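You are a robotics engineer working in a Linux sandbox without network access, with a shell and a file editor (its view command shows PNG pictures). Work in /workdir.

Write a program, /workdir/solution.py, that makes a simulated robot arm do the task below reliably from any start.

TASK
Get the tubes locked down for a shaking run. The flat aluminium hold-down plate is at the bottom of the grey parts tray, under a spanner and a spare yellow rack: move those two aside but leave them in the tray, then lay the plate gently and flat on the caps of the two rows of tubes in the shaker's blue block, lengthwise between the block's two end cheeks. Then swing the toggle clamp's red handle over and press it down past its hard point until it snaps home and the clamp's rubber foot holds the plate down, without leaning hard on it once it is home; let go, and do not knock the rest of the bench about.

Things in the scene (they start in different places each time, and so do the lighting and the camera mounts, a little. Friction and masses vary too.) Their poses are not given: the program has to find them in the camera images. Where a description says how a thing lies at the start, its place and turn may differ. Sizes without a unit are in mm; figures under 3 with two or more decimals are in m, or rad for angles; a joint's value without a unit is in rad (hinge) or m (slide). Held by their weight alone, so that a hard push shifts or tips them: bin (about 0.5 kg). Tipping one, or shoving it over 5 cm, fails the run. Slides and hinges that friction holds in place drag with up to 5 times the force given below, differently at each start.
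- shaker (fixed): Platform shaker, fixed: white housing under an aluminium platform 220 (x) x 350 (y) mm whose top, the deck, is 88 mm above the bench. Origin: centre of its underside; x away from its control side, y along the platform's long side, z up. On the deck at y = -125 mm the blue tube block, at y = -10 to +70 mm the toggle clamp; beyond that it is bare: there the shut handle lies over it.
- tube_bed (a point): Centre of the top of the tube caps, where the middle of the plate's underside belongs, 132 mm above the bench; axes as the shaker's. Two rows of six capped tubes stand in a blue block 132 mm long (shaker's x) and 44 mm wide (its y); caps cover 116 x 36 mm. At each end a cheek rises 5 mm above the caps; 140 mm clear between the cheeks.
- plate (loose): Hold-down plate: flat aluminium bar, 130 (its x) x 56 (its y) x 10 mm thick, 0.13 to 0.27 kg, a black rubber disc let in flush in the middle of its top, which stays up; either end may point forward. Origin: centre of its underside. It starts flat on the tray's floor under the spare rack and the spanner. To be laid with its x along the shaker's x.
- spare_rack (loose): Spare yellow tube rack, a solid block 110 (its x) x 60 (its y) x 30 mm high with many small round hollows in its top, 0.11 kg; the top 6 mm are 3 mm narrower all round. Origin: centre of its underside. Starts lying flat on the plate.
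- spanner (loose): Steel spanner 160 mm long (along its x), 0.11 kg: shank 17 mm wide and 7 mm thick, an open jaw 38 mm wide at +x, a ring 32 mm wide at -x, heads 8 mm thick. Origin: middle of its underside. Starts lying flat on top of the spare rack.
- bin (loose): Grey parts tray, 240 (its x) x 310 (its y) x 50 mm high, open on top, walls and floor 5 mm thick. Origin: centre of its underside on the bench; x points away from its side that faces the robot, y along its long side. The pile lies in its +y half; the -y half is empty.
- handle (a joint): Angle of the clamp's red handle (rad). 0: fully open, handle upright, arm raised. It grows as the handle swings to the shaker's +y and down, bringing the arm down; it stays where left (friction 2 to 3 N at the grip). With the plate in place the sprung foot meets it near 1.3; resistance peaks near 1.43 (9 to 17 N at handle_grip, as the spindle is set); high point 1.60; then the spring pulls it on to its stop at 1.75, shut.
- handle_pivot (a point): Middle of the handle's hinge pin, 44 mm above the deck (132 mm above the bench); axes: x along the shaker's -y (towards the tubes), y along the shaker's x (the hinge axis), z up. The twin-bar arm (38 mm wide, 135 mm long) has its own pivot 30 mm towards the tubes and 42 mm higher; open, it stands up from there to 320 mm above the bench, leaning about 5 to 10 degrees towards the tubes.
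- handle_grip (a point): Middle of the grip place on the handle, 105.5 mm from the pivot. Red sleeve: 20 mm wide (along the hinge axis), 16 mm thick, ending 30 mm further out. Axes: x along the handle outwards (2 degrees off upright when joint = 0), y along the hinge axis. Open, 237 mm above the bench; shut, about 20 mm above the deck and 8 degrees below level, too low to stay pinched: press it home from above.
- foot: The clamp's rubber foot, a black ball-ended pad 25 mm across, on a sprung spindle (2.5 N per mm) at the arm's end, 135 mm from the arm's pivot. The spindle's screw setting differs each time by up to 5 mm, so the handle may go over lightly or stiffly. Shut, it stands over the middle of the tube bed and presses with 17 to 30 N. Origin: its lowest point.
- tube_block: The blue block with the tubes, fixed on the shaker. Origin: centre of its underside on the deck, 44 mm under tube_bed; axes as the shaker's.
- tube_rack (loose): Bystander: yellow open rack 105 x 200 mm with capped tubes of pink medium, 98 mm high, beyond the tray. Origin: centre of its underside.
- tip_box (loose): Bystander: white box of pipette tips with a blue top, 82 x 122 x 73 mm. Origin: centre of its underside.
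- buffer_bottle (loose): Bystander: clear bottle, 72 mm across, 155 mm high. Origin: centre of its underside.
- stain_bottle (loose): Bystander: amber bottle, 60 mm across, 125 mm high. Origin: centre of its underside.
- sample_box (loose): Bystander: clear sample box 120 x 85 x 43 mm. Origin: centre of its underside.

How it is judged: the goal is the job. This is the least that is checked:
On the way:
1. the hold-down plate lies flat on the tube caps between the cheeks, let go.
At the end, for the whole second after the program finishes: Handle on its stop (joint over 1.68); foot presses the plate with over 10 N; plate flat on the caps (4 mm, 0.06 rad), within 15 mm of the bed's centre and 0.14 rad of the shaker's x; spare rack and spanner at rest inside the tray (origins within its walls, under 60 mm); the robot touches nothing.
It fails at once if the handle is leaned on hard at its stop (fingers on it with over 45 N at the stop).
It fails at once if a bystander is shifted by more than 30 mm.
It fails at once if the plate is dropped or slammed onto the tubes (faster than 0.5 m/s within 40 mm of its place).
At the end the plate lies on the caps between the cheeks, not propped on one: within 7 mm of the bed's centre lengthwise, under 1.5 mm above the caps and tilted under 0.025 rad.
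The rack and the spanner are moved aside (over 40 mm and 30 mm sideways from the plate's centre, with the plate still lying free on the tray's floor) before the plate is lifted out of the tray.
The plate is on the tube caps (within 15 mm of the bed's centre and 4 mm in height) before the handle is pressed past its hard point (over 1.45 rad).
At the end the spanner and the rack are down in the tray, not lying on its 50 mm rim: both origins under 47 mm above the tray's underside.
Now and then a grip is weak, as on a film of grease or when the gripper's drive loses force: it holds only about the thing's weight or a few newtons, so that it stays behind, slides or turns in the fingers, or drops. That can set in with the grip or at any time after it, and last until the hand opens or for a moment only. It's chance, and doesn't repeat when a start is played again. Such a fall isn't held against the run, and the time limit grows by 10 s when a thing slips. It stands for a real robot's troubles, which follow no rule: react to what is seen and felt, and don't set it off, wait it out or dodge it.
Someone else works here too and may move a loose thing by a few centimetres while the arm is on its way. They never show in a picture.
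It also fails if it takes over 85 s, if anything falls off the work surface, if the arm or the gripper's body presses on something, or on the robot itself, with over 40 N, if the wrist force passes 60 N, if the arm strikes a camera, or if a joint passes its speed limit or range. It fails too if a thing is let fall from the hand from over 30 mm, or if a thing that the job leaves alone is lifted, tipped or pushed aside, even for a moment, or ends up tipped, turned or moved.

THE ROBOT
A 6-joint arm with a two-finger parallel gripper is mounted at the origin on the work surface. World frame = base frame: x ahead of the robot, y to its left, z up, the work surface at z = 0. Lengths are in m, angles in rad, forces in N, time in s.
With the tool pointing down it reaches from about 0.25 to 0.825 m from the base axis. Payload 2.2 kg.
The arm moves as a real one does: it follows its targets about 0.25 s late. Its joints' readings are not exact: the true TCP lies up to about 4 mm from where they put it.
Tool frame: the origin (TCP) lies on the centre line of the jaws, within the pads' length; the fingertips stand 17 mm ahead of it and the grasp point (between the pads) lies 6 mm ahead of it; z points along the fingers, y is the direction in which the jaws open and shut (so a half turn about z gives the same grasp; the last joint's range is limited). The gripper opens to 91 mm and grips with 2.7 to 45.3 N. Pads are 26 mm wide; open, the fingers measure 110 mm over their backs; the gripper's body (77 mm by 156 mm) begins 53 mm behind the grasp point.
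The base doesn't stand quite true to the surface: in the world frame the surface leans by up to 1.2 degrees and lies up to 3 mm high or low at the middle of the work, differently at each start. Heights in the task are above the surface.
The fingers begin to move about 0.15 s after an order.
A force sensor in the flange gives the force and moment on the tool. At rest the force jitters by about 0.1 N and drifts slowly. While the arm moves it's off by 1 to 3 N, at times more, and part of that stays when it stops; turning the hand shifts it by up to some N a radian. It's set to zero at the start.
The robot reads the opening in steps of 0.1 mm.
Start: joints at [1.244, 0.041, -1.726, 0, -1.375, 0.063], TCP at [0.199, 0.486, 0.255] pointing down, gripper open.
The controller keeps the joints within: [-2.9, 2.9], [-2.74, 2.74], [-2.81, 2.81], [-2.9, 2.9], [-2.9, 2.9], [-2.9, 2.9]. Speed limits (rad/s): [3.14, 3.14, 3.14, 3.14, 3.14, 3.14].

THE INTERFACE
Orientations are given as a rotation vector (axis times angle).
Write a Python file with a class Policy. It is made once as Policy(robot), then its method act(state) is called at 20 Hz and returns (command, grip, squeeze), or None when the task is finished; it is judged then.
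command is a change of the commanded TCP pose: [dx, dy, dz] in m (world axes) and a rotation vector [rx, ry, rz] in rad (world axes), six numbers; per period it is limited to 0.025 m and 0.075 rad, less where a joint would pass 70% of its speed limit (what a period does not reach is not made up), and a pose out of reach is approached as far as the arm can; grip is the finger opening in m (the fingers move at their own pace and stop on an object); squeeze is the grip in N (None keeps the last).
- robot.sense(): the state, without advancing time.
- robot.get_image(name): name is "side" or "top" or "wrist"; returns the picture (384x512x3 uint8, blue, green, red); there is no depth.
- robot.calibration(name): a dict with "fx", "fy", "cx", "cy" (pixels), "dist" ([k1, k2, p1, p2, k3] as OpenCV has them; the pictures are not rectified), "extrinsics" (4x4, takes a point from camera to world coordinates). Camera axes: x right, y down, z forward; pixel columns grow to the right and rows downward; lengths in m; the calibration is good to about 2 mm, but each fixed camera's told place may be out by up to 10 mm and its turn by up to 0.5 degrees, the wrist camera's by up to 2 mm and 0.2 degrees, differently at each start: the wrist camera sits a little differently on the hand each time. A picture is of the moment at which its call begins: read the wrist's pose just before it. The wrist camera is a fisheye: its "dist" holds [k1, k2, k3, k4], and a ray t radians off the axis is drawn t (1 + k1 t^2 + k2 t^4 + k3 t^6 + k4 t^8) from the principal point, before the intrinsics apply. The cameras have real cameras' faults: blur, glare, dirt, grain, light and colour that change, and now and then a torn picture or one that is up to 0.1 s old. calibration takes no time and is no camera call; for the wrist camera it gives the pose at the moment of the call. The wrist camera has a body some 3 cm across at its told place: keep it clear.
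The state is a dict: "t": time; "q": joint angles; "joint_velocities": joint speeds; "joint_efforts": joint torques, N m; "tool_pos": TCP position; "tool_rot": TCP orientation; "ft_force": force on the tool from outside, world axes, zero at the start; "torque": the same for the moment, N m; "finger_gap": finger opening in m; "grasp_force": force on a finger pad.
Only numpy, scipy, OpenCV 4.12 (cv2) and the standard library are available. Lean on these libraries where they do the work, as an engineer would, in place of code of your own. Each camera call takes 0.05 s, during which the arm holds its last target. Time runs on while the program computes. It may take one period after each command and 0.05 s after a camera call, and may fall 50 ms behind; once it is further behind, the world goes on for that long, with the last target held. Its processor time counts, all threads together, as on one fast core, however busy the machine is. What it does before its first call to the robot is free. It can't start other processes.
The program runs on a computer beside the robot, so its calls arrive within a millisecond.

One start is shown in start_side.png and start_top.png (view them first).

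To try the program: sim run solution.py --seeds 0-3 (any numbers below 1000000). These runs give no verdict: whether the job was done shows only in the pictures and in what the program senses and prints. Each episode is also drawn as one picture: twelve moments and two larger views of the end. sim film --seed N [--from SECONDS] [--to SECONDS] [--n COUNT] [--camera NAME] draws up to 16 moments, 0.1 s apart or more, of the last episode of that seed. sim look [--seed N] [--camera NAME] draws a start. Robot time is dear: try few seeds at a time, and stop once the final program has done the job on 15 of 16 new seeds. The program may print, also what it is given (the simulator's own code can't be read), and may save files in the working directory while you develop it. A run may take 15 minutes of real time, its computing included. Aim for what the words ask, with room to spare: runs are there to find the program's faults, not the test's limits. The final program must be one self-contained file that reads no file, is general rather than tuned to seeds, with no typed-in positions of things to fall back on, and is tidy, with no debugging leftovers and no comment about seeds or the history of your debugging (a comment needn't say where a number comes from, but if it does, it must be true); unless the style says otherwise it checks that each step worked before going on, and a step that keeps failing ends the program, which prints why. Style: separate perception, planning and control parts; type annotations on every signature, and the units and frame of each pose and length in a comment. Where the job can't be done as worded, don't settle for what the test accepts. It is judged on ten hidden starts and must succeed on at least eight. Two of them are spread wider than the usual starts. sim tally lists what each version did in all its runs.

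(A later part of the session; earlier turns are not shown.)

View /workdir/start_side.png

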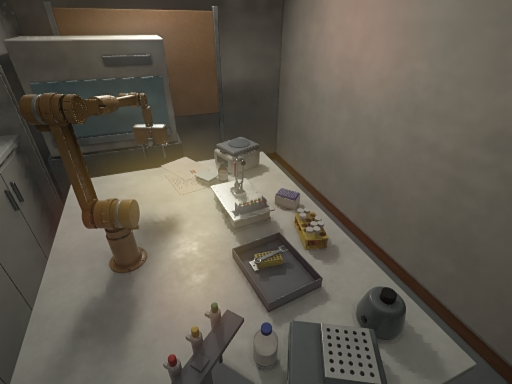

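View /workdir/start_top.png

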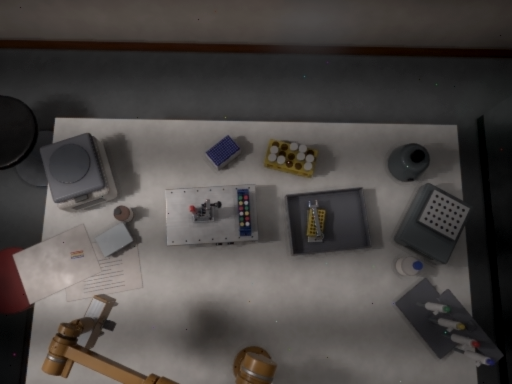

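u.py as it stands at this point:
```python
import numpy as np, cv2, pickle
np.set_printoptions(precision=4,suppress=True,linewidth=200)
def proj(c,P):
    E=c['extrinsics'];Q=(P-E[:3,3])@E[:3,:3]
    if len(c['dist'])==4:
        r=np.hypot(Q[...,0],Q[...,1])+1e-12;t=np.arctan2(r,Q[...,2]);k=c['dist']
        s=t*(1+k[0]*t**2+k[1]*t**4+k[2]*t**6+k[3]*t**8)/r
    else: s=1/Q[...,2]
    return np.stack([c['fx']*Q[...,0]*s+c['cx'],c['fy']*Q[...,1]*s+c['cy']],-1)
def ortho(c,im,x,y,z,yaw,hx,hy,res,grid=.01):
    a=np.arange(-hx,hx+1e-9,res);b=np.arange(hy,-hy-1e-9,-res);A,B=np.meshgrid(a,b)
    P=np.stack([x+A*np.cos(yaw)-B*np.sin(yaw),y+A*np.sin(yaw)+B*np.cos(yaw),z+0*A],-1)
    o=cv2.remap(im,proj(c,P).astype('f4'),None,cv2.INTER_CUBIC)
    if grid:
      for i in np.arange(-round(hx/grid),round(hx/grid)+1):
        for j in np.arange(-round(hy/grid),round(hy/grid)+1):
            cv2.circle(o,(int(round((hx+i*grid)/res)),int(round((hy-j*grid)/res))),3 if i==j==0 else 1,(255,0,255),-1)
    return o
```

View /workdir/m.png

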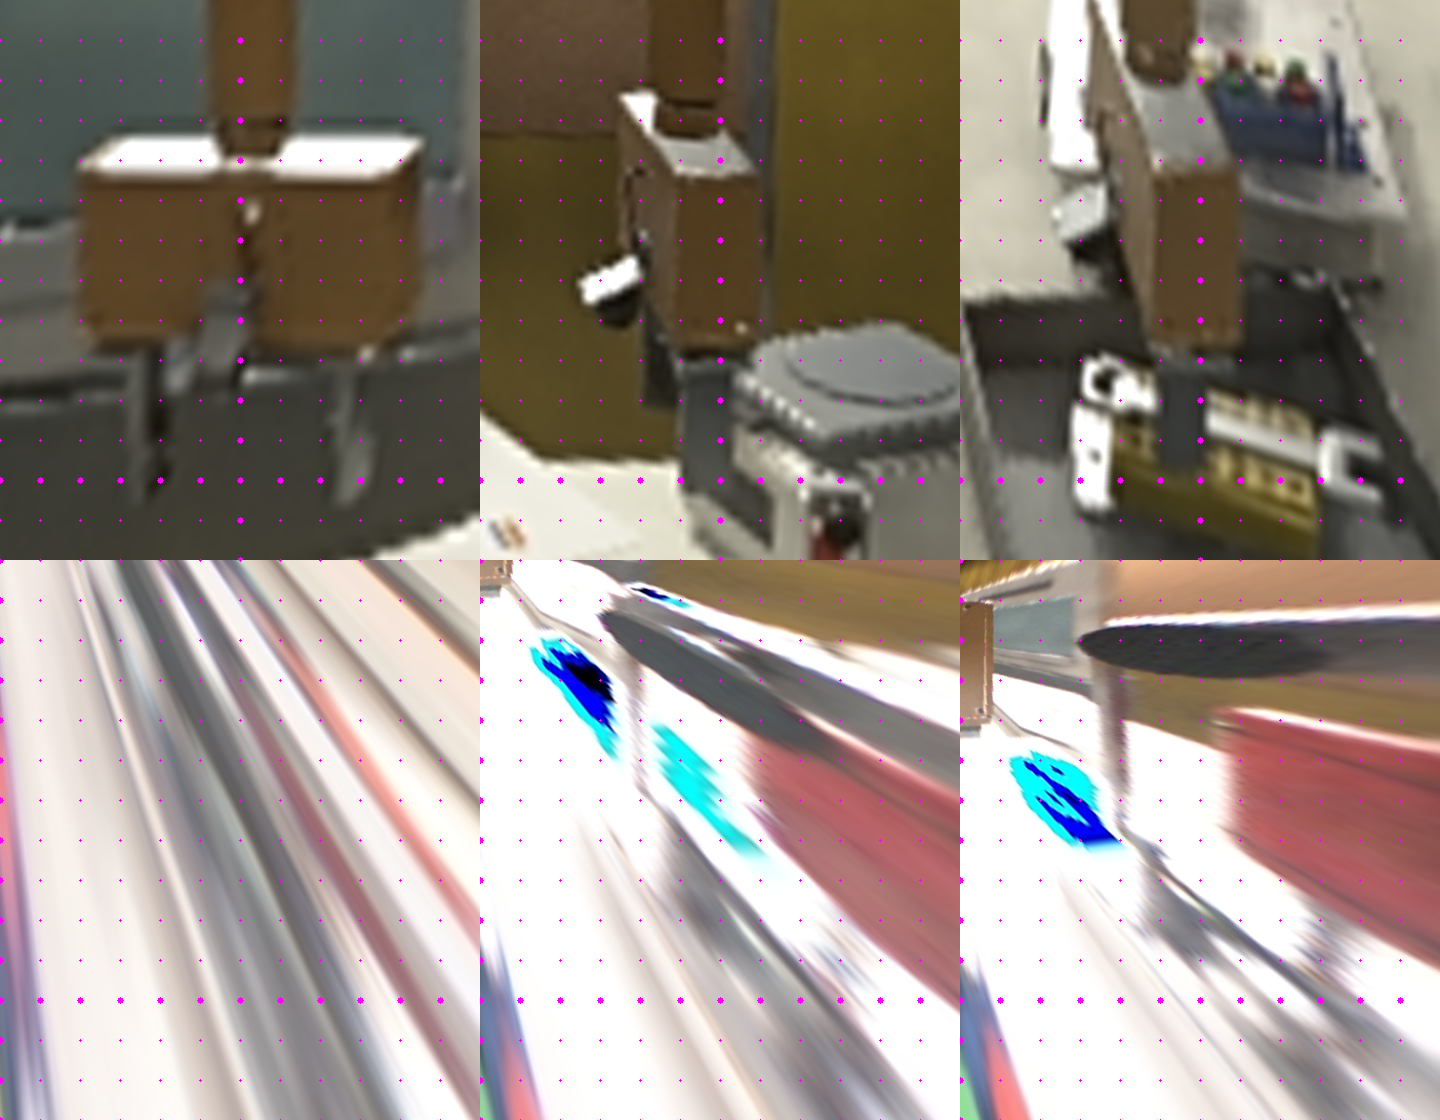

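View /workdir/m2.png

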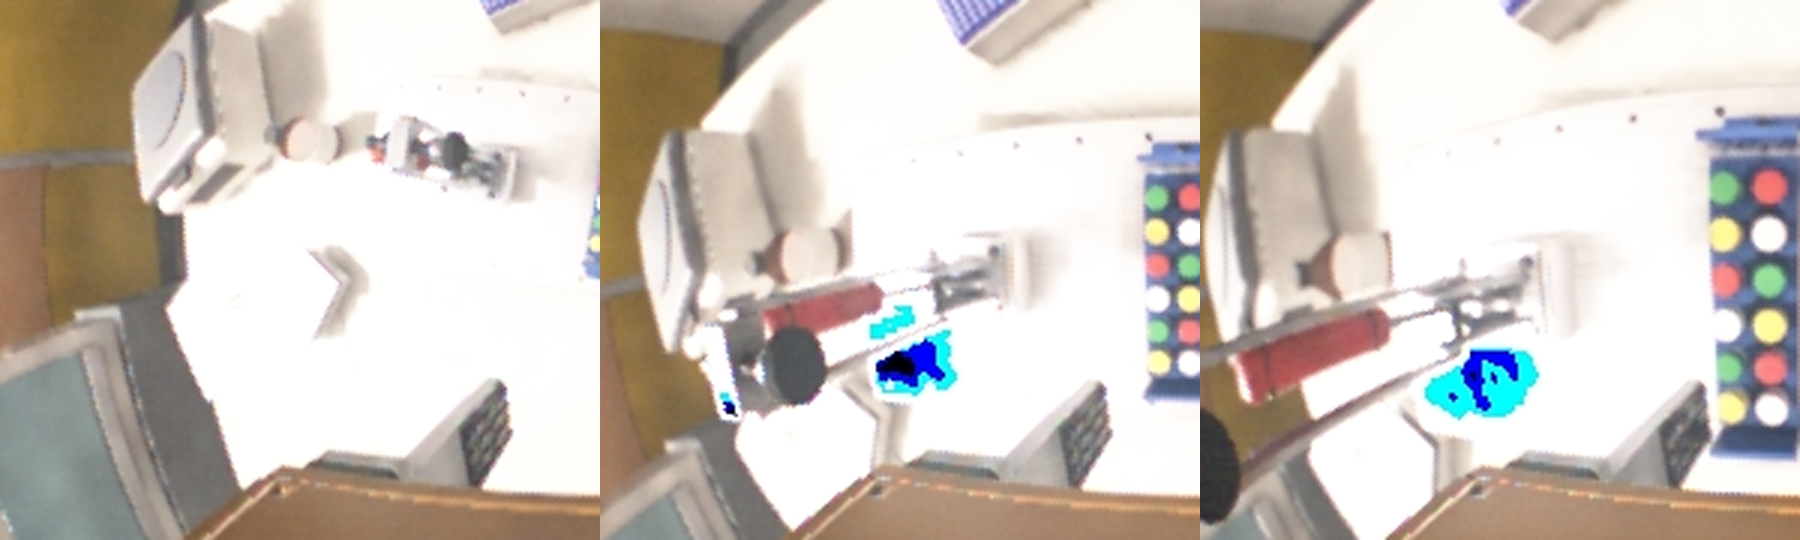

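```bash
cd /workdir; cat > g2.py <<'E'
from u import *
from scipy.optimize import least_squares
D,L=pickle.load(open('d/ex1.pkl','rb'))
W=[d for d in D if d[0]=='wrist'];T=[d for d in D if d[0]=='top'][0]
yaw=-.192;ey=np.array([-np.sin(yaw),np.cos(yaw),0]);ex=np.array([np.cos(yaw),np.sin(yaw),0]);o=np.array([.5173,.0217,.132])
def tri(obs):
    r=least_squares(lambda p:np.concatenate([proj(W[i][1],p)-[40+(u%600+.5)/3-.5,80+(v+.5)/3-.5] for i,u,v in obs]),[.53,.1,.25]);p=r.x-o
    print(p@ex,p@ey,r.x[2],r.fun)
tri([(0,455,149),(1,793,365)])
tri([(0,455,149),(1,793,365),(2,1195,468)])
tri([(1,882,296),(2,1390,328)])
tri([(1,767,322),(2,1243,375)])
E
python3 g2.py
```

```text
0.0033286929777198403 0.0850199736163923 0.3101790470197909 [-0.0803 -0.2266  0.0826  0.0876]
-0.1314897439955864 0.24006609871852572 -0.06834506376179438 [  0.5328  38.7996  72.8473   1.0135 -71.4409 -26.3835]
0.00048140370633079077 0.17183480017514877 0.18553735514598763 [ 0.1866  0.6702 -0.1767 -0.5285]
0.00509726386315331 0.16721344171479474 0.27127925329401587 [ 0.2788  0.8493 -0.2986 -0.6563]
```

```bash
cd /workdir; cat > p1_head.py <<'E'
"""Clear the hold-down plate, lay it on the shaker's tubes and shut the toggle clamp on it.

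Lengths are in m, angles in rad, forces in N and times in s. Poses and points are in the world
(robot base) frame unless a comment names another frame. The file has four parts: geometry,
perception (pictures to poses), planning (poses to hand poses) and control (motion and sequence).
"""
from __future__ import annotations

from dataclasses import dataclass
from typing import Any, Callable, Generator, Optional, Sequence

import cv2
import numpy as np
from scipy.optimize import least_squares
from scipy.spatial.transform import Rotation

cv2.setNumThreads(1)

Array = np.ndarray
UP = np.array([0.0, 0.0, 1.0])  # world frame, unit vector


class TaskError(Exception):
    """A step has failed for good; the message says why."""


# ======================================================================================
# Geometry
# ======================================================================================

@dataclass(frozen=True)
class Pose:
    """A frame: its origin p (m) and its orientation r, both in the parent frame."""
    p: Array
    r: Rotation

    @staticmethod
    def level(p: Sequence[float], yaw: float) -> Pose:
        """A frame at p (m) with z up, turned by yaw (rad)."""
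        return Pose(np.array(p, float), Rotation.from_euler("z", yaw))

    @property
    def yaw(self) -> float:
        """Heading of the x axis in the parent frame (rad)."""
        axis = self.r.as_matrix()[:, 0]
        return float(np.arctan2(axis[1], axis[0]))

    @property
    def tilt(self) -> float:
        """Angle between the z axis and the parent's (rad)."""
        return float(np.arccos(np.clip(self.r.as_matrix()[2, 2], -1.0, 1.0)))

    def to_parent(self, points: Any) -> Array:
        """Points (m) given in this frame, in the parent frame."""
        return np.asarray(points, float) @ self.r.as_matrix().T + self.p

    def to_local(self, points: Any) -> Array:
        """Points (m) given in the parent frame, in this frame."""
        return (np.asarray(points, float) - self.p) @ self.r.as_matrix()

    def shifted(self, offset: Any) -> Pose:
        """This frame moved by offset (m, parent frame)."""
        return Pose(self.p + offset, self.r)

    def inv(self) -> Pose:
        """The parent frame as seen from this one."""
        return Pose(self.to_local(np.zeros(3)), self.r.inv())

    def __mul__(self, child: Pose) -> Pose:
        """A pose given in this frame, in the parent frame."""
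        return Pose(self.to_parent(child.p), self.r * child.r)

    def facing(self, yaw: float) -> Pose:
        """This frame or its half turn about z, whichever heads nearer to yaw (rad)."""
        if np.cos(self.yaw - yaw) >= 0:
            return self
        return Pose(self.p, self.r * Rotation.from_euler("z", np.pi))


# Sizes of the things (m). Each thing's frame has its origin in the middle of its top face, with the
# axes of the task's description; the tray's lies at the height of its rim.
TRAY_SIZE = np.array([0.240, 0.310, 0.050])
TRAY_WALL = 0.005
PLATE_SIZE = np.array([0.130, 0.056, 0.010])
DISC_RADIUS = 0.015
RACK_SIZE = np.array([0.110, 0.060, 0.030])
SPANNER_SIZE = np.array([0.160, 0.038, 0.007])
SHANK_WIDTH = 0.017
BLOCK_SIZE = np.array([0.132, 0.044, 0.044])
BED_HEIGHT = 0.132  # top of the caps above the bench
CHEEK_GAP = 0.140

# The clamp, in the bed's frame (m) and in joint angles (rad).
PIVOT = np.array([0.0, 0.165, 0.0])
GRIP_ALONG = 0.105  # pivot to grip place, along the handle
SLEEVE_OFFSET = 0.010  # pivot to the sleeve's centre line, across the handle
SLEEVE_SPAN = (0.055, 0.135)  # along the handle
SLEEVE_WIDTH, SLEEVE_THICKNESS = 0.020, 0.016
HANDLE_LEAN = -0.035  # from upright, at joint angle 0
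HANDLE_HIGH_POINT, HANDLE_STOP = 1.60, 1.75

# The gripper (m, tool frame).
MAX_OPENING = 0.091
TIP_AHEAD = 0.017
PAD_HALF_WIDTH = 0.013
FINGER_THICKNESS = 0.010
BODY_EDGE = np.array([0.023, 0.086, -0.063])  # corner of the body nearest to the fingers and camera


def handle_point(joint: float, along: Any, across: Any = 0.0) -> Array:
    """Points of the handle (m, bed frame) at a joint angle (rad).

    along is measured from the pivot, across from the sleeve's centre line towards its underside (m).
    """
    s, c = np.sin(joint + HANDLE_LEAN), np.cos(joint + HANDLE_LEAN)
    return (PIVOT + np.multiply.outer(along, [0.0, s, c])
            + np.multiply.outer(SLEEVE_OFFSET + np.asarray(across), [0.0, c, -s]))


E
cat > p2_perc.py <<'E'
# ======================================================================================
# Perception
# ======================================================================================

class View:
    """A picture with the camera pose at which it was taken."""

    def __init__(self, image: Array, calibration: dict, hand: Optional[Pose] = None,
                 opening: float = 0.0) -> None:
        """For the wrist camera, hand is the TCP's pose and opening the finger gap (m)."""
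        self.calibration = calibration
        extrinsics = np.asarray(calibration["extrinsics"])
        self.camera = Pose(extrinsics[:3, 3], Rotation.from_matrix(extrinsics[:3, :3]))
        self.fisheye = len(calibration["dist"]) == 4
        self.clear = np.ones(image.shape[:2], np.uint8)  # 0 where the gripper is in the way
        if hand is not None:
            self._mask_gripper(hand, opening)
        self.image = self._balanced(image)

    def project(self, points: Array) -> Array:
        """Pixel positions (column, row) of world points (m)."""
        c = self.calibration
        q = self.camera.to_local(points)
        if self.fisheye:
            radius = np.hypot(q[..., 0], q[..., 1]) + 1e-12
            angle = np.arctan2(radius, q[..., 2])
            scale = angle * np.polyval([*c["dist"][::-1], 1.0], angle * angle) / radius
        else:
            x, y = q[..., 0] / q[..., 2], q[..., 1] / q[..., 2]
            k1, k2, _, _, k3 = c["dist"]
            scale = np.polyval([k3, k2, k1, 1.0], x * x + y * y) / q[..., 2]
        return q[..., :2] * scale[..., None] * [c["fx"], c["fy"]] + [c["cx"], c["cy"]]

    def sample(self, pixels: Array) -> tuple[Array, Array]:
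        """Colours at a 2-D array of pixel positions, and whether the scene is visible there."""
        grid = pixels.astype(np.float32)
        colours = cv2.remap(self.image, grid, None, cv2.INTER_LINEAR, borderMode=cv2.BORDER_REPLICATE)
        return colours, cv2.remap(self.clear, grid, None, cv2.INTER_NEAREST) > 0

    def _mask_gripper(self, hand: Pose, opening: float) -> None:
        """Mark the pixels covered by the gripper's body and by fingers this far apart (m)."""
        edge = np.linspace(BODY_EDGE * [1, -1, 1], BODY_EDGE, 15)
        outline = self.project(hand.to_parent(edge))
        rows, columns = self.clear.shape
        body = np.vstack([[0, rows], outline[np.argsort(outline[:, 0])], [columns, rows]])
        cv2.fillPoly(self.clear, [np.int32(body.round())], 0)
        for side in (-1, 1):
            corners = [(x, side * (opening / 2 + y), z)
                       for x in (-PAD_HALF_WIDTH, PAD_HALF_WIDTH + 0.002)
                       for y in (-0.002, FINGER_THICKNESS + 0.002)
                       for z in (BODY_EDGE[2], TIP_AHEAD + 0.002)]
            hull = cv2.convexHull(np.int32(self.project(hand.to_parent(corners)).round()))
            cv2.fillConvexPoly(self.clear, hull, 0)

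    def _balanced(self, image: Array) -> Array:
        """The picture scaled so that the bench, the brightest large area, is white at level 1."""
        image = cv2.GaussianBlur(image.astype(np.float32), (0, 0), 0.6)
        middle = np.s_[80:300:4, 120:400:4]
        colours = image[middle][self.clear[middle] > 0]
        level = colours.sum(axis=1)
        low, high = np.percentile(level, [55, 90])
        white = np.median(colours[(level >= low) & (level <= high)], axis=0)
        return image / np.maximum(white, 1.0).astype(np.float32)


def yellowness(bgr: Array) -> Array:
    """0 for grey to 1 for clearly yellow."""
    low = np.minimum(bgr[..., 1], bgr[..., 2])
    return np.clip(4.0 * (low - bgr[..., 0]) / (low + 0.1), 0, 1)


def blueness(bgr: Array) -> Array:
    """0 for grey to 1 for clearly blue."""
    return np.clip(4.0 * (bgr[..., 0] - bgr[..., 2]) / (bgr[..., 0] + 0.1), 0, 1)


def redness(bgr: Array) -> Array:
    """0 for grey or orange to 1 for clearly red."""
    blue, green, red = bgr[..., 0], bgr[..., 1], bgr[..., 2]
    return np.clip(3.0 * (red - green - np.abs(green - blue)) / (red + 0.1), 0, 1)


def darkness(bgr: Array) -> Array:
    """Rises by 1 each time the brightness falls to about a third."""
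    return -np.log(bgr.mean(axis=-1) + 0.05)


def polyline(corners: Sequence[Sequence[float]], step: float = 0.003) -> Array:
    """Edge points (x, y, normal x, normal y) along lines through corners (m, a thing's frame)."""
    parts = []
    for a, b in zip(np.array(corners[:-1]), np.array(corners[1:])):
        length = np.linalg.norm(b - a)
        count = max(int(length / step), 1)
        points = a + np.outer((np.arange(count) + 0.5) / count, b - a)
        parts.append(np.hstack([points, np.tile([b[1] - a[1], a[0] - b[0]] / length, (count, 1))]))
    return np.vstack(parts)


def rectangle(length: float, width: float, step: float = 0.003) -> Array:
    """Edge points of a centred rectangle (m, a thing's frame)."""
    x, y = length / 2, width / 2
    return polyline([(-x, -y), (x, -y), (x, y), (-x, y), (-x, -y)], step)


def circles(centres: Sequence[Sequence[float]], radius: float, count: int) -> Array:
    """count edge points on each of some circles (m, a thing's frame)."""
    angles = np.linspace(0, 2 * np.pi, count, endpoint=False)
    normals = np.column_stack([np.cos(angles), np.sin(angles)])
    return np.vstack([np.hstack([centre + radius * normals, normals]) for centre in np.array(centres)])


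def beside(edges: Array, distance: float) -> Array:
    """Points (x, y) a distance (m) along the normals from edge points."""
    return edges[:, :2] + distance * edges[:, 2:]


@dataclass(frozen=True)
class Shape:
    """How a thing's top face looks: its edges, and where it has more of a tint than around it."""
    edges: Array  # rows of x, y (m, the thing's frame) and the unit normal
    tint: Callable[[Array], Array]
    tinted: Array  # x, y (m, the thing's frame)
    untinted: Array  # x, y (m, the thing's frame)
    tint_weight: float
    period: float = np.pi  # turn after which it looks the same (rad)


def _shapes() -> tuple[Shape, ...]:
    """The tray, tube block, tube bed, rack, spanner and plate."""
    rim = rectangle(*TRAY_SIZE[:2], step=0.008)
    tray = Shape(rim, darkness, np.vstack([beside(rim, -0.010), beside(rim, -0.030)]),
                 beside(rim, 0.010), 0.5)

    sides = rectangle(0.165, BLOCK_SIZE[1])
    block = Shape(sides, blueness, np.vstack([beside(sides, -0.005), beside(sides, -BLOCK_SIZE[1] / 2)]),
                  beside(sides, 0.010), 1.5)

    cap_centres = [(x, y) for x in np.linspace(-0.05, 0.05, 6) for y in (-0.01, 0.01)]
    between = [(x, y) for x in np.linspace(-0.06, 0.06, 7) for y in (-0.002, 0.0, 0.002)]
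    bed = Shape(circles(cap_centres, 0.008, 16), blueness, np.array(between),
                circles(cap_centres, 0.004, 4)[:, :2], 0.3)

    hollows = [(x, y) for x in np.linspace(-0.0425, 0.0425, 7) for y in (-0.0175, 0.0175)]
    outline = rectangle(*(RACK_SIZE[:2] - 0.003))
    rack = Shape(np.vstack([outline, circles(hollows, 0.004, 8)]), yellowness,
                 beside(outline, -0.004), beside(outline, 0.008), 0.7)

    half = SHANK_WIDTH / 2
    side = np.vstack([polyline([(-0.048, -half), (0.049, -half)]),
                      polyline([(0.050, -half), (0.050, -0.019), (0.080, -0.019)]),
                      polyline([(0.080, -0.011), (0.062, -0.011), (0.062, 0.0)])])
    ring = circles([(-0.064, 0.0)], 0.016, 28)
    steel = np.vstack([side, side * [1, -1, 1, -1], ring[ring[:, 2] < 0.8]])
    spanner = Shape(steel, yellowness, beside(steel, 0.004), beside(steel, -0.004), 0.2, 2 * np.pi)

    disc = circles([(0.0, 0.0)], DISC_RADIUS, 40)
    plate = Shape(np.vstack([rectangle(*PLATE_SIZE[:2]), disc]), darkness,
                  beside(disc, -0.005), beside(disc, 0.005), 0.3)
    return tray, block, bed, rack, spanner, plate


TRAY, BLOCK, BED, RACK, SPANNER, PLATE = _shapes()


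@dataclass(frozen=True)
class Match:
    """Where a shape fits a picture (world frame), and how well."""
    pose: Pose
    score: float


def search(view: View, shape: Shape, around: Pose, reach: Sequence[float], cell: float,
           turn: float = np.pi) -> Match:
    """Best place of a shape in the x-y plane of around, by correlating edge directions and tint.

    It is sought within reach (m along x and y) of the origin and within turn (rad) of the x axis,
    on a grid of the given cell size (m).
    """
    radius = np.linalg.norm(np.vstack([shape.edges[:, :2], shape.tinted, shape.untinted]), axis=1).max()
    margin = int(radius / cell) + 2
    nx, ny = (int(r / cell) for r in reach)
    xs, ys = np.meshgrid(np.arange(-nx - margin, nx + margin + 1), np.arange(-ny - margin, ny + margin + 1))
    colours, visible = view.sample(view.project(around.to_parent(np.dstack([xs, ys, 0 * xs]) * cell)))
    if not visible.any():
        return Match(around, 0.0)

    # Edge directions as doubled angles, so that neither polarity nor contrast matters.
    tone = np.sqrt(colours + 0.02)
    gx, gy = cv2.Sobel(tone, -1, 1, 0), cv2.Sobel(tone, -1, 0, 1)
    xx, yy, xy = (gx * gx).sum(axis=2), (gy * gy).sum(axis=2), (gx * gy).sum(axis=2)
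    weight = visible / (xx + yy + 4.0 * np.percentile((xx + yy)[visible], 35) + 2e-3)
    tint = shape.tint(colours)
    field = np.dstack([(xx - yy) * weight, 2 * xy * weight, np.where(visible, tint, np.median(tint[visible]))])
    field = cv2.GaussianBlur(field.astype(np.float32), (0, 0), 0.6)

    span = min(turn, shape.period / 2)
    best = Match(around, -np.inf)
    for yaw in np.linspace(-span, span, 2 * int(span * radius / (2 * cell)) + 3):
        spin = np.array([[np.cos(yaw), np.sin(yaw)], [-np.sin(yaw), np.cos(yaw)]])
        doubled = 2 * (np.arctan2(shape.edges[:, 3], shape.edges[:, 2]) + yaw)
        kernel = np.zeros((2 * margin + 1, 2 * margin + 1, 3), np.float32)
        for channel, points, values in ((0, shape.edges, np.cos(doubled)), (1, shape.edges, np.sin(doubled)),
                                        (2, shape.tinted, shape.tint_weight),
                                        (2, shape.untinted, -shape.tint_weight)):
            column, row = (np.rint(points[:, :2] @ spin / cell).astype(int) + margin).T
            np.add.at(kernel, (row, column, channel), values / len(points))
        _, score, _, (column, row) = cv2.minMaxLoc(cv2.matchTemplate(field, kernel, cv2.TM_CCORR))
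        if score > best.score:
            best = Match(around * Pose.level([(column - nx) * cell, (row - ny) * cell, 0.0], yaw), score)
    return best


def refine(view: View, shape: Shape, start: Pose, height_doubt: float = 0.005,
           tilt_doubt: float = 0.01) -> Match:
    """Fit a shape's edges to the picture; the score is the share of visible edges that agree.

    The doubts say how far the height (m) and tilt (rad) of start may be wrong.
    """
    flat = np.zeros((len(shape.edges), 1))
    points = np.hstack([shape.edges[:, :2], flat])
    tangents = np.hstack([-shape.edges[:, 3:], shape.edges[:, 2:3], flat])
    doubt = np.array([0.02, 0.02, height_doubt, tilt_doubt, tilt_doubt, 0.3])

    def posed(change: Array) -> Pose:
        """start moved by a shift (m) and a rotation vector (rad) in its own frame."""
        return start * Pose(change[:3], Rotation.from_rotvec(change[3:]))

    change, agreeing = np.zeros(6), 0.0
    for reach in (3.0, 2.0, 1.5, 1.5):  # pixels searched on either side of an edge
        pose = posed(change)
        pixels = view.project(pose.to_parent(points))
        along = view.project(pose.to_parent(points + 1e-4 * tangents)) - pixels
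        along /= np.linalg.norm(along, axis=1, keepdims=True)
        across = along[:, ::-1] * [1, -1]
        offsets = np.arange(-reach - 0.75, reach + 0.76, 0.25)
        line = pixels[:, None] + offsets[:, None] * across[:, None]
        samples = [view.sample(line + shift * along[:, None]) for shift in (-0.7, 0.0, 0.7)]
        profile = sum(colours for colours, _ in samples) / 3
        slope = np.linalg.norm(profile[:, 6:] - profile[:, :-6], axis=2)
        visible = samples[1][1].all(axis=1)
        peak = slope.argmax(axis=1)
        found = visible & (peak > 0) & (peak < slope.shape[1] - 1) & (slope.max(axis=1) > 0.02)
        if found.sum() < 0.2 * len(points):
            return Match(start, 0.0)
        crest = np.maximum(slope - 0.8 * slope.max(axis=1, keepdims=True), 0)[found]
        seen = pixels[found] + (crest @ offsets[3:-3] / crest.sum(axis=1))[:, None] * across[found]

        def misfit(trial: Array) -> Array:
            """Edge distances (pixels), followed by the pull towards start."""
            gap = view.project(posed(trial).to_parent(points[found])) - seen
            return np.concatenate([(gap * across[found]).sum(axis=1), 0.4 * trial / doubt])

        fit = least_squares(misfit, change, loss="soft_l1", f_scale=0.3, x_scale=doubt, max_nfev=6)
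        change = fit.x
        agreeing = (np.abs(fit.fun[:-6]) < 0.7).sum() / visible.sum()
    return Match(posed(change), float(agreeing))
E
cat > t1.py <<'E'
exec(open('p1_head.py').read()+open('p2_perc.py').read())
import pickle,glob,time
np.set_printoptions(precision=4,suppress=True,linewidth=200)
D0=pickle.load(open(glob.glob('d/ex0*')[0],'rb'))
def draw(v,items,z=2):
    im=cv2.resize(np.uint8(np.clip(v.image*200,0,255)),None,fx=z,fy=z,interpolation=cv2.INTER_CUBIC)
    im[cv2.resize(v.clear,None,fx=z,fy=z,interpolation=0)==0]//=2
    for sh,p in items:
        for u in v.project(p.to_parent(np.c_[sh.edges[:,:2],0*sh.edges[:,0]])): cv2.circle(im,tuple(np.int32(np.round((u+.5)*z-.5))),0 if z<3 else 1,(255,0,255),-1)
    return im
if __name__=='__main__':
  out=[]
  for i in range(3,15):
    v=View(cv2.imread(f'pics/look_{i}.png'),D0['top'][0]);t=time.process_time()
    a=search(v,TRAY,Pose.level([.5,0,.05],0),(.3,.6),.008,.9);t1=time.process_time()
    b=search(v,BLOCK,Pose.level([.5,0,.115],0),(.3,.5),.005,1.5)
    print(i,a.pose.p,round(a.pose.yaw,2),round(a.score,2),b.pose.p,round(b.pose.yaw,2),round(b.score,2),t1-t,time.process_time()-t1)
    out.append(draw(v,[(TRAY,a.pose),(BLOCK,b.pose)])[200:620,220:840])
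  cv2.imwrite('m.png',np.vstack([np.hstack(out[i:i+3]) for i in range(0,12,3)]))
  D,L=pickle.load(open('d/ex1.pkl','rb'))
  W=[View(d[2],d[1],Pose(d[3]['tool_pos'],Rotation.from_rotvec(d[3]['tool_rot'])),d[3]['finger_gap']) for d in D if d[0]=='wrist']
  out=[]
  for i,v in enumerate(W):
    it=[]
    for n,sh,p,re,ce in ([('bed',BED,[.51,.03,.132],.035,.002)] if i<3 else [('tray',TRAY,[.47,-.2,.05],.06,.004),('rack',RACK,[.47,-.2,.045],.12,.002),('sp',SPANNER,[.47,-.15,.052],.05,.002)]):
        t=time.process_time();a=search(v,sh,Pose.level(p,0),(re,re),ce);t1=time.process_time();b=refine(v,sh,a.pose)
        print(i,n,a.pose.p,round(a.pose.yaw,3),round(a.score,2),b.pose.p,round(b.pose.yaw,3),round(b.pose.tilt,3),round(b.score,2),round(t1-t,2),round(time.process_time()-t1,2));it.append((sh,b.pose))
    out.append(draw(v,it,3)[180:780,330:1230])
  cv2.imwrite('m2.png',np.vstack([np.hstack(out[i:i+2]) for i in range(0,6,2)]))
E
sed -i 's/^exec.*/exec(compile(open("p1_head.py").read()+open("p2_perc.py").read(),"s","exec"))/' t1.py; OMP_NUM_THREADS=1 python3 t1.py
```

View /workdir/m.png

View /workdir/m2.png

```text
3 [ 0.428 -0.24   0.05 ] -0.15 1.09 [0.495 0.025 0.115] -0.2 0.88 0.1165567999999999 0.1703276210000001
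4 [ 0.46 -0.24  0.05] -0.15 0.92 [0.435 0.05  0.115] -1.5 0.79 0.09101651 0.1395497499999998
5 [ 0.628 -0.232  0.05 ] -0.23 1.08 [0.55  0.025 0.115] -0.3 0.88 0.08920384999999986 0.13277108000000015
6 [ 0.58  -0.344  0.05 ] -0.15 1.01 [ 0.655 -0.4    0.115] 1.4 0.83 0.09495001099999989 0.13269855900000005
7 [ 0.508 -0.232  0.05 ] -0.08 1.07 [0.52  0.025 0.115] -0.1 0.87 0.09068244000000014 0.14095714999999998
8 [ 0.492 -0.304  0.05 ] -0.0 1.2 [0.795 0.065 0.115] 1.4 0.8 0.11606588000000029 0.17981318999999996
9 [ 0.548 -0.352  0.05 ] -0.08 1.59 [ 0.615 -0.335  0.115] 1.4 0.96 0.08803756000000007 0.16802421999999995
10 [ 0.58  -0.344  0.05 ] 0.15 0.88 [0.575 0.015 0.115] 0.1 0.84 0.09434606999999984 0.16047133000000002
11 [ 0.628 -0.248  0.05 ] 0.07 1.02 [0.58  0.025 0.115] -0.2 0.88 0.11192494999999969 0.17002159000000017
12 [ 0.468 -0.256  0.05 ] -0.15 0.94 [0.475 0.02  0.115] -0.2 0.82 0.09940058999999968 0.15526703000000008
13 [ 0.524 -0.296  0.05 ] -0.15 1.04 [0.495 0.065 0.115] -0.1 0.87 0.09606285000000003 0.16402090000000014
14 [ 0.556 -0.28   0.05 ] -0.15 1.1 [0.565 0.045 0.115] -0.1 0.85 0.13084762999999988 0.19576013000000048
0 bed [0.518 0.022 0.132] -0.196 0.84 [0.5173 0.0234 0.1317] -0.181 0.002 0.71 0.1 0.04
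1 bed [0.518 0.022 0.132] -0.196 0.94 [0.5174 0.0223 0.131 ] -0.19 0.028 0.71 0.1 0.05
2 bed [0.518 0.022 0.132] -0.196 0.92 [0.5176 0.0225 0.1303] -0.188 0.052 0.62 0.12 0.04
3 tray [ 0.458 -0.208  0.05 ] 0.079 0.91 [ 0.4563 -0.2103  0.0439] 0.066 0.049 0.72 0.28 0.05
3 rack [ 0.464 -0.146  0.045] -0.349 1.08 [ 0.4635 -0.1449  0.0454] -0.314 0.027 0.82 0.29 0.06
3 sp [ 0.47  -0.146  0.052] -0.381 0.83 [ 0.4725 -0.1467  0.0508] -0.369 0.056 0.96 0.42 0.04
4 tray [ 0.458 -0.212  0.05 ] 0.079 0.62 [ 0.455  -0.2124  0.0521] 0.059 0.014 0.67 0.28 0.04
4 rack [ 0.464 -0.146  0.045] -0.291 1.07 [ 0.4636 -0.1457  0.0451] -0.314 0.022 0.7 0.29 0.05
4 sp [ 0.472 -0.148  0.052] -0.381 0.83 [ 0.4732 -0.1478  0.0508] -0.371 0.055 0.92 0.47 0.04
5 tray [ 0.454 -0.212  0.05 ] 0.039 0.66 [ 0.4548 -0.2136  0.052 ] 0.064 0.011 0.71 0.27 0.04
5 rack [ 0.464 -0.146  0.045] -0.291 0.9 [ 0.4636 -0.1456  0.0454] -0.317 0.014 0.69 0.28 0.05
5 sp [ 0.472 -0.148  0.052] -0.381 0.76 [ 0.4731 -0.1478  0.051 ] -0.371 0.049 0.91 0.46 0.04
```

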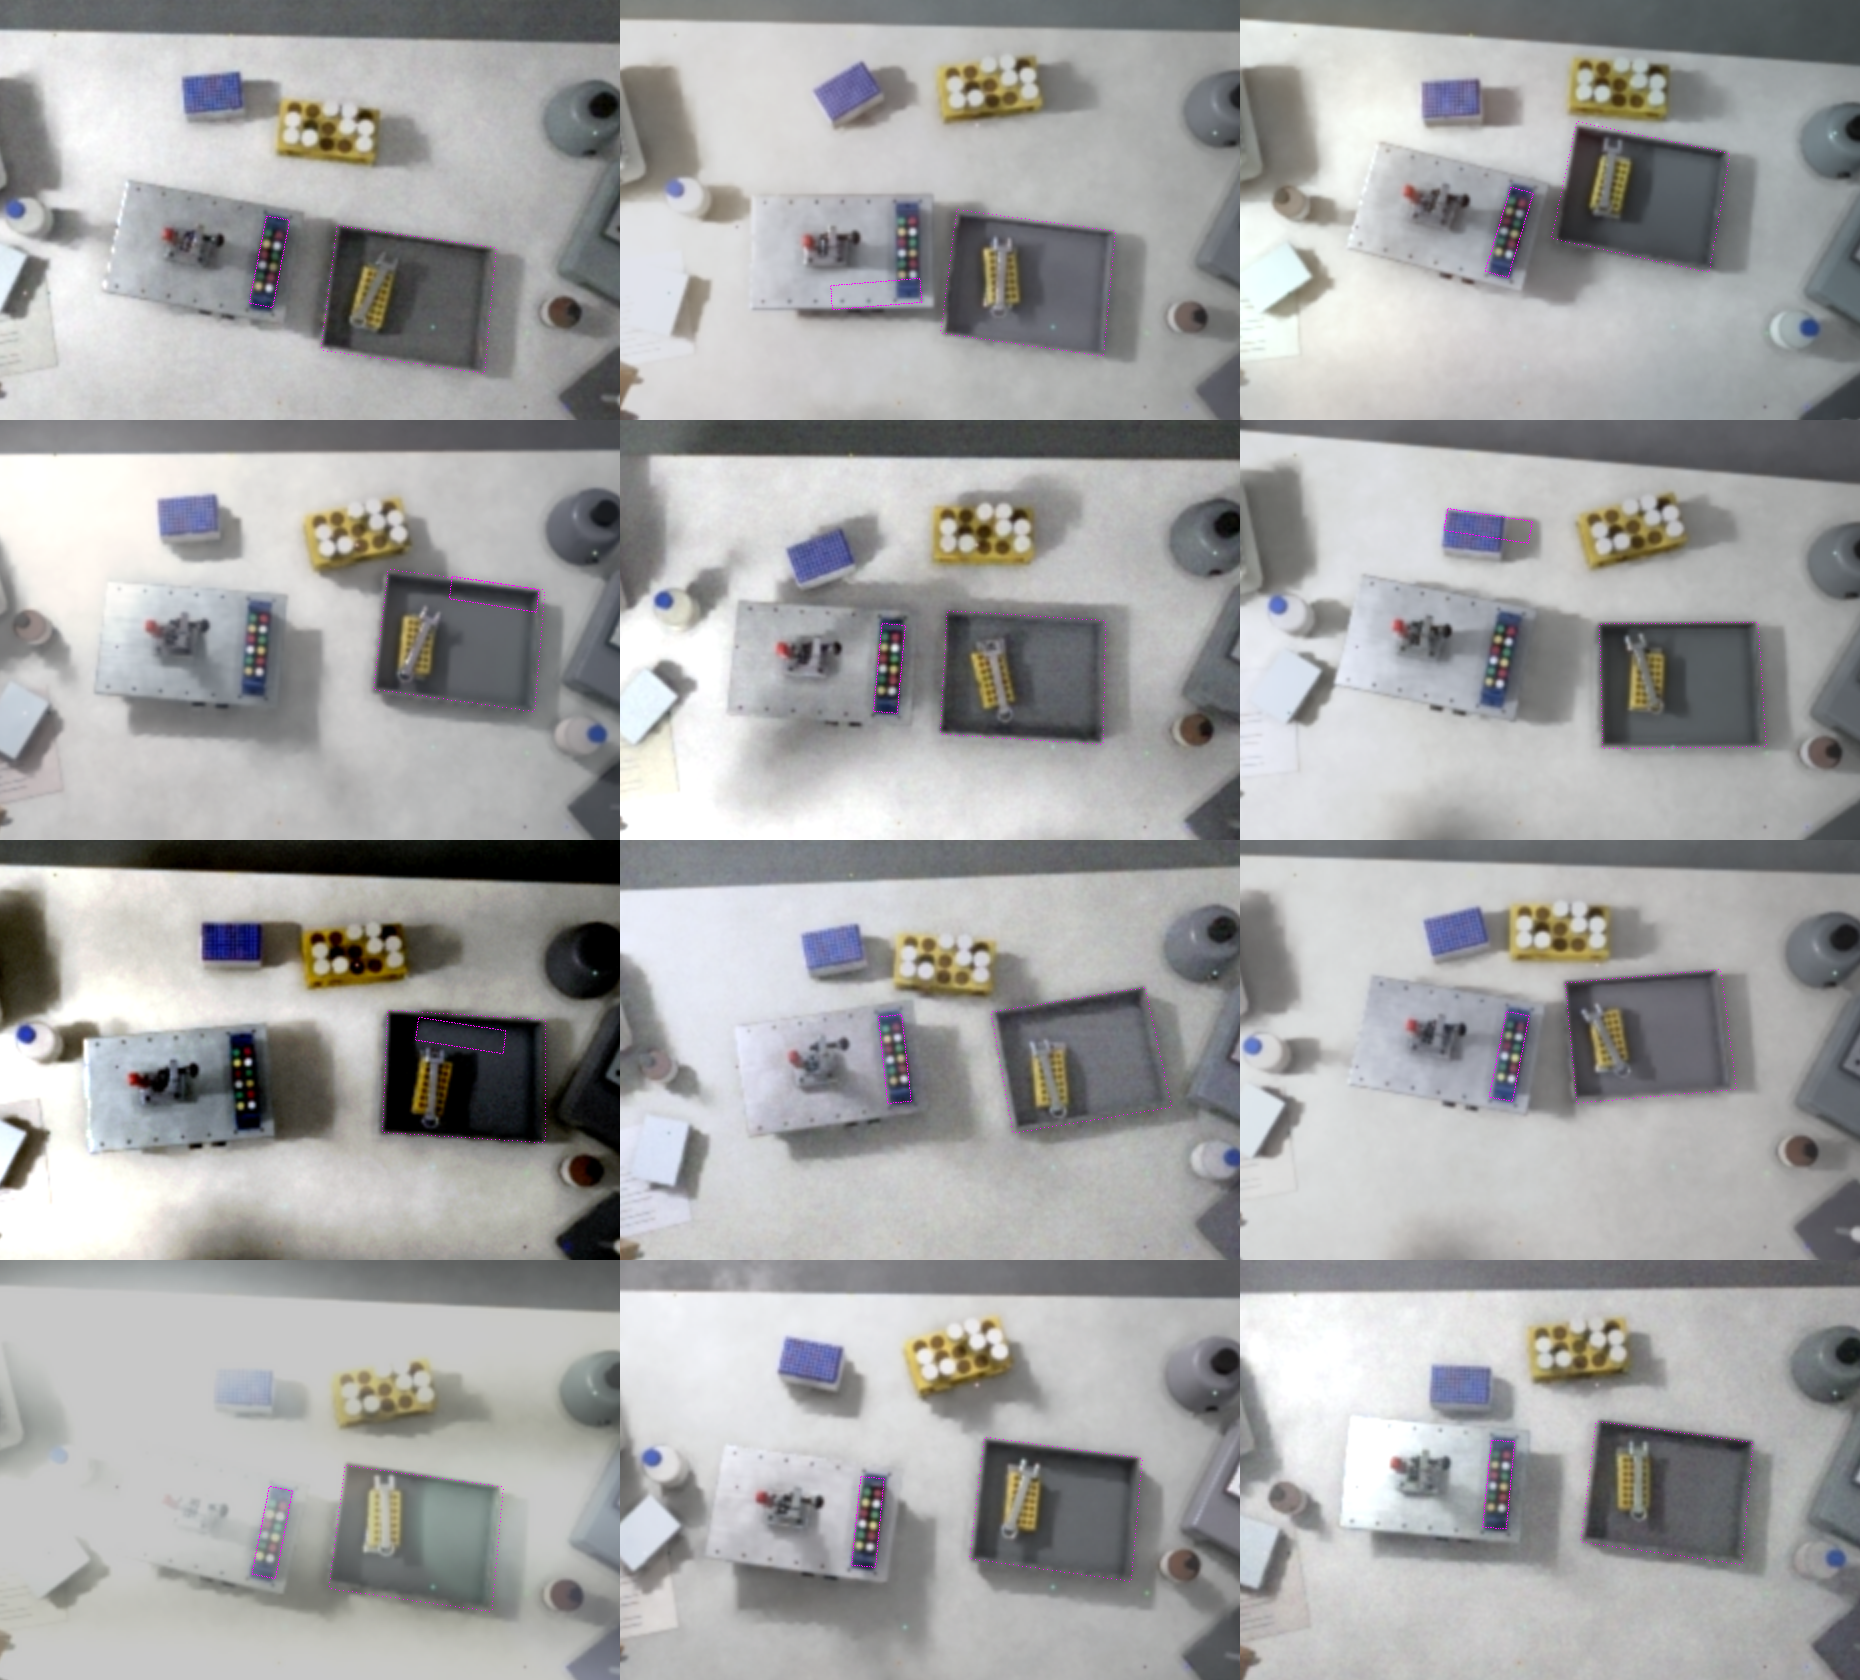

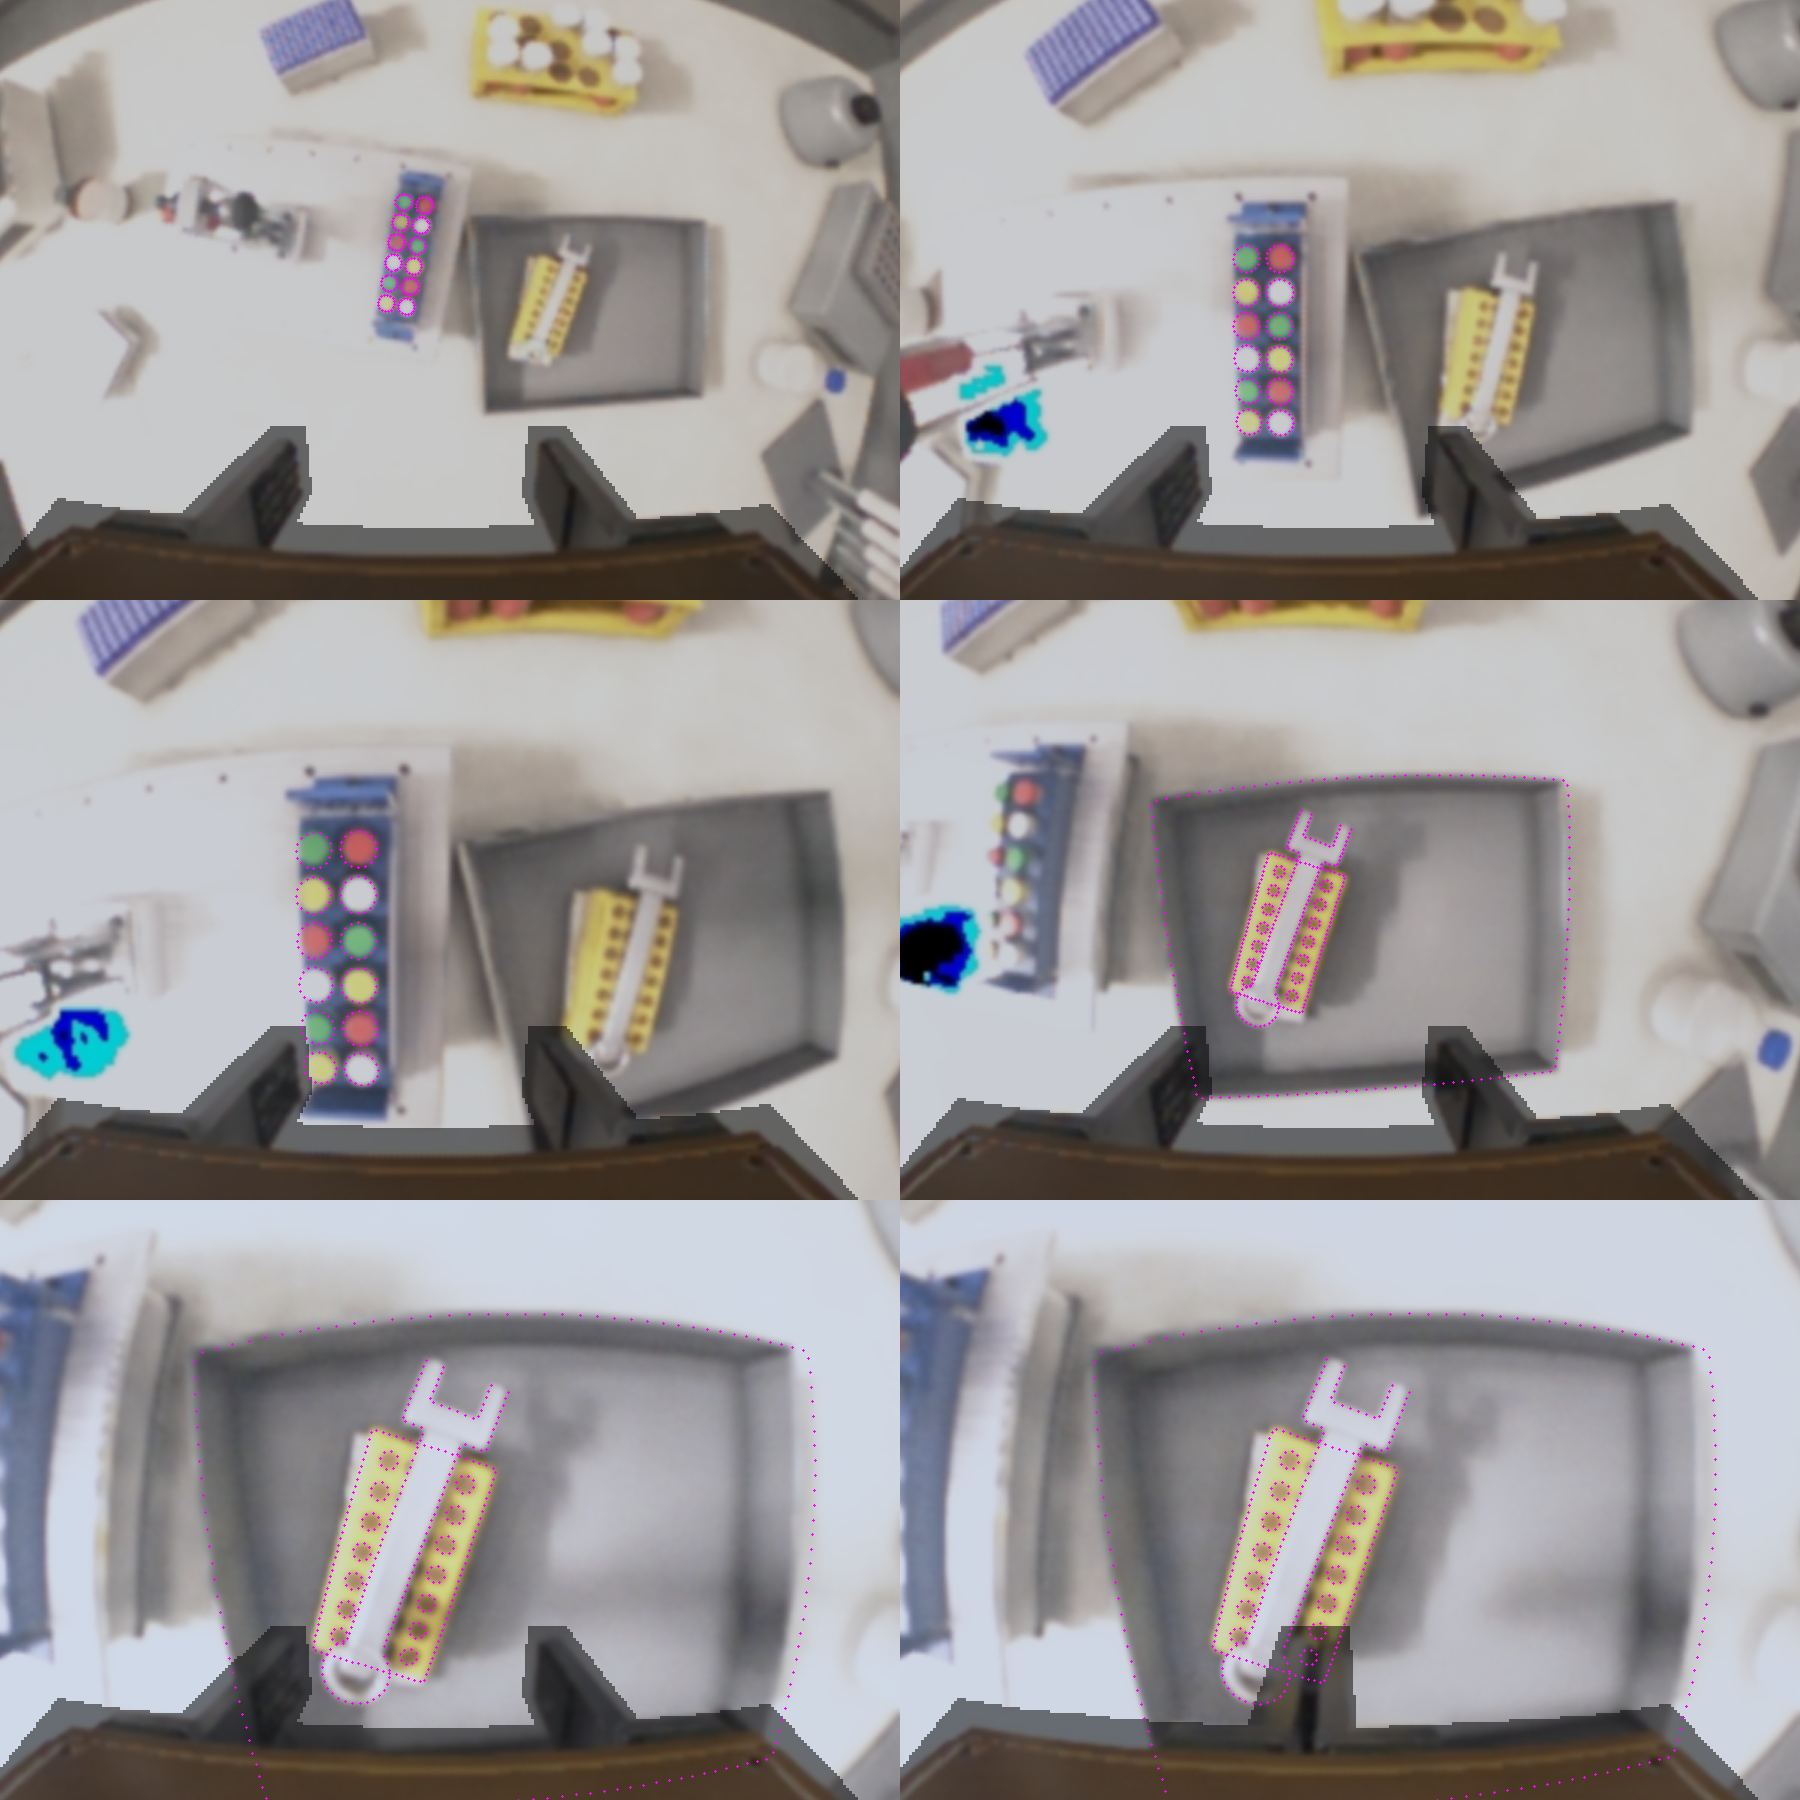

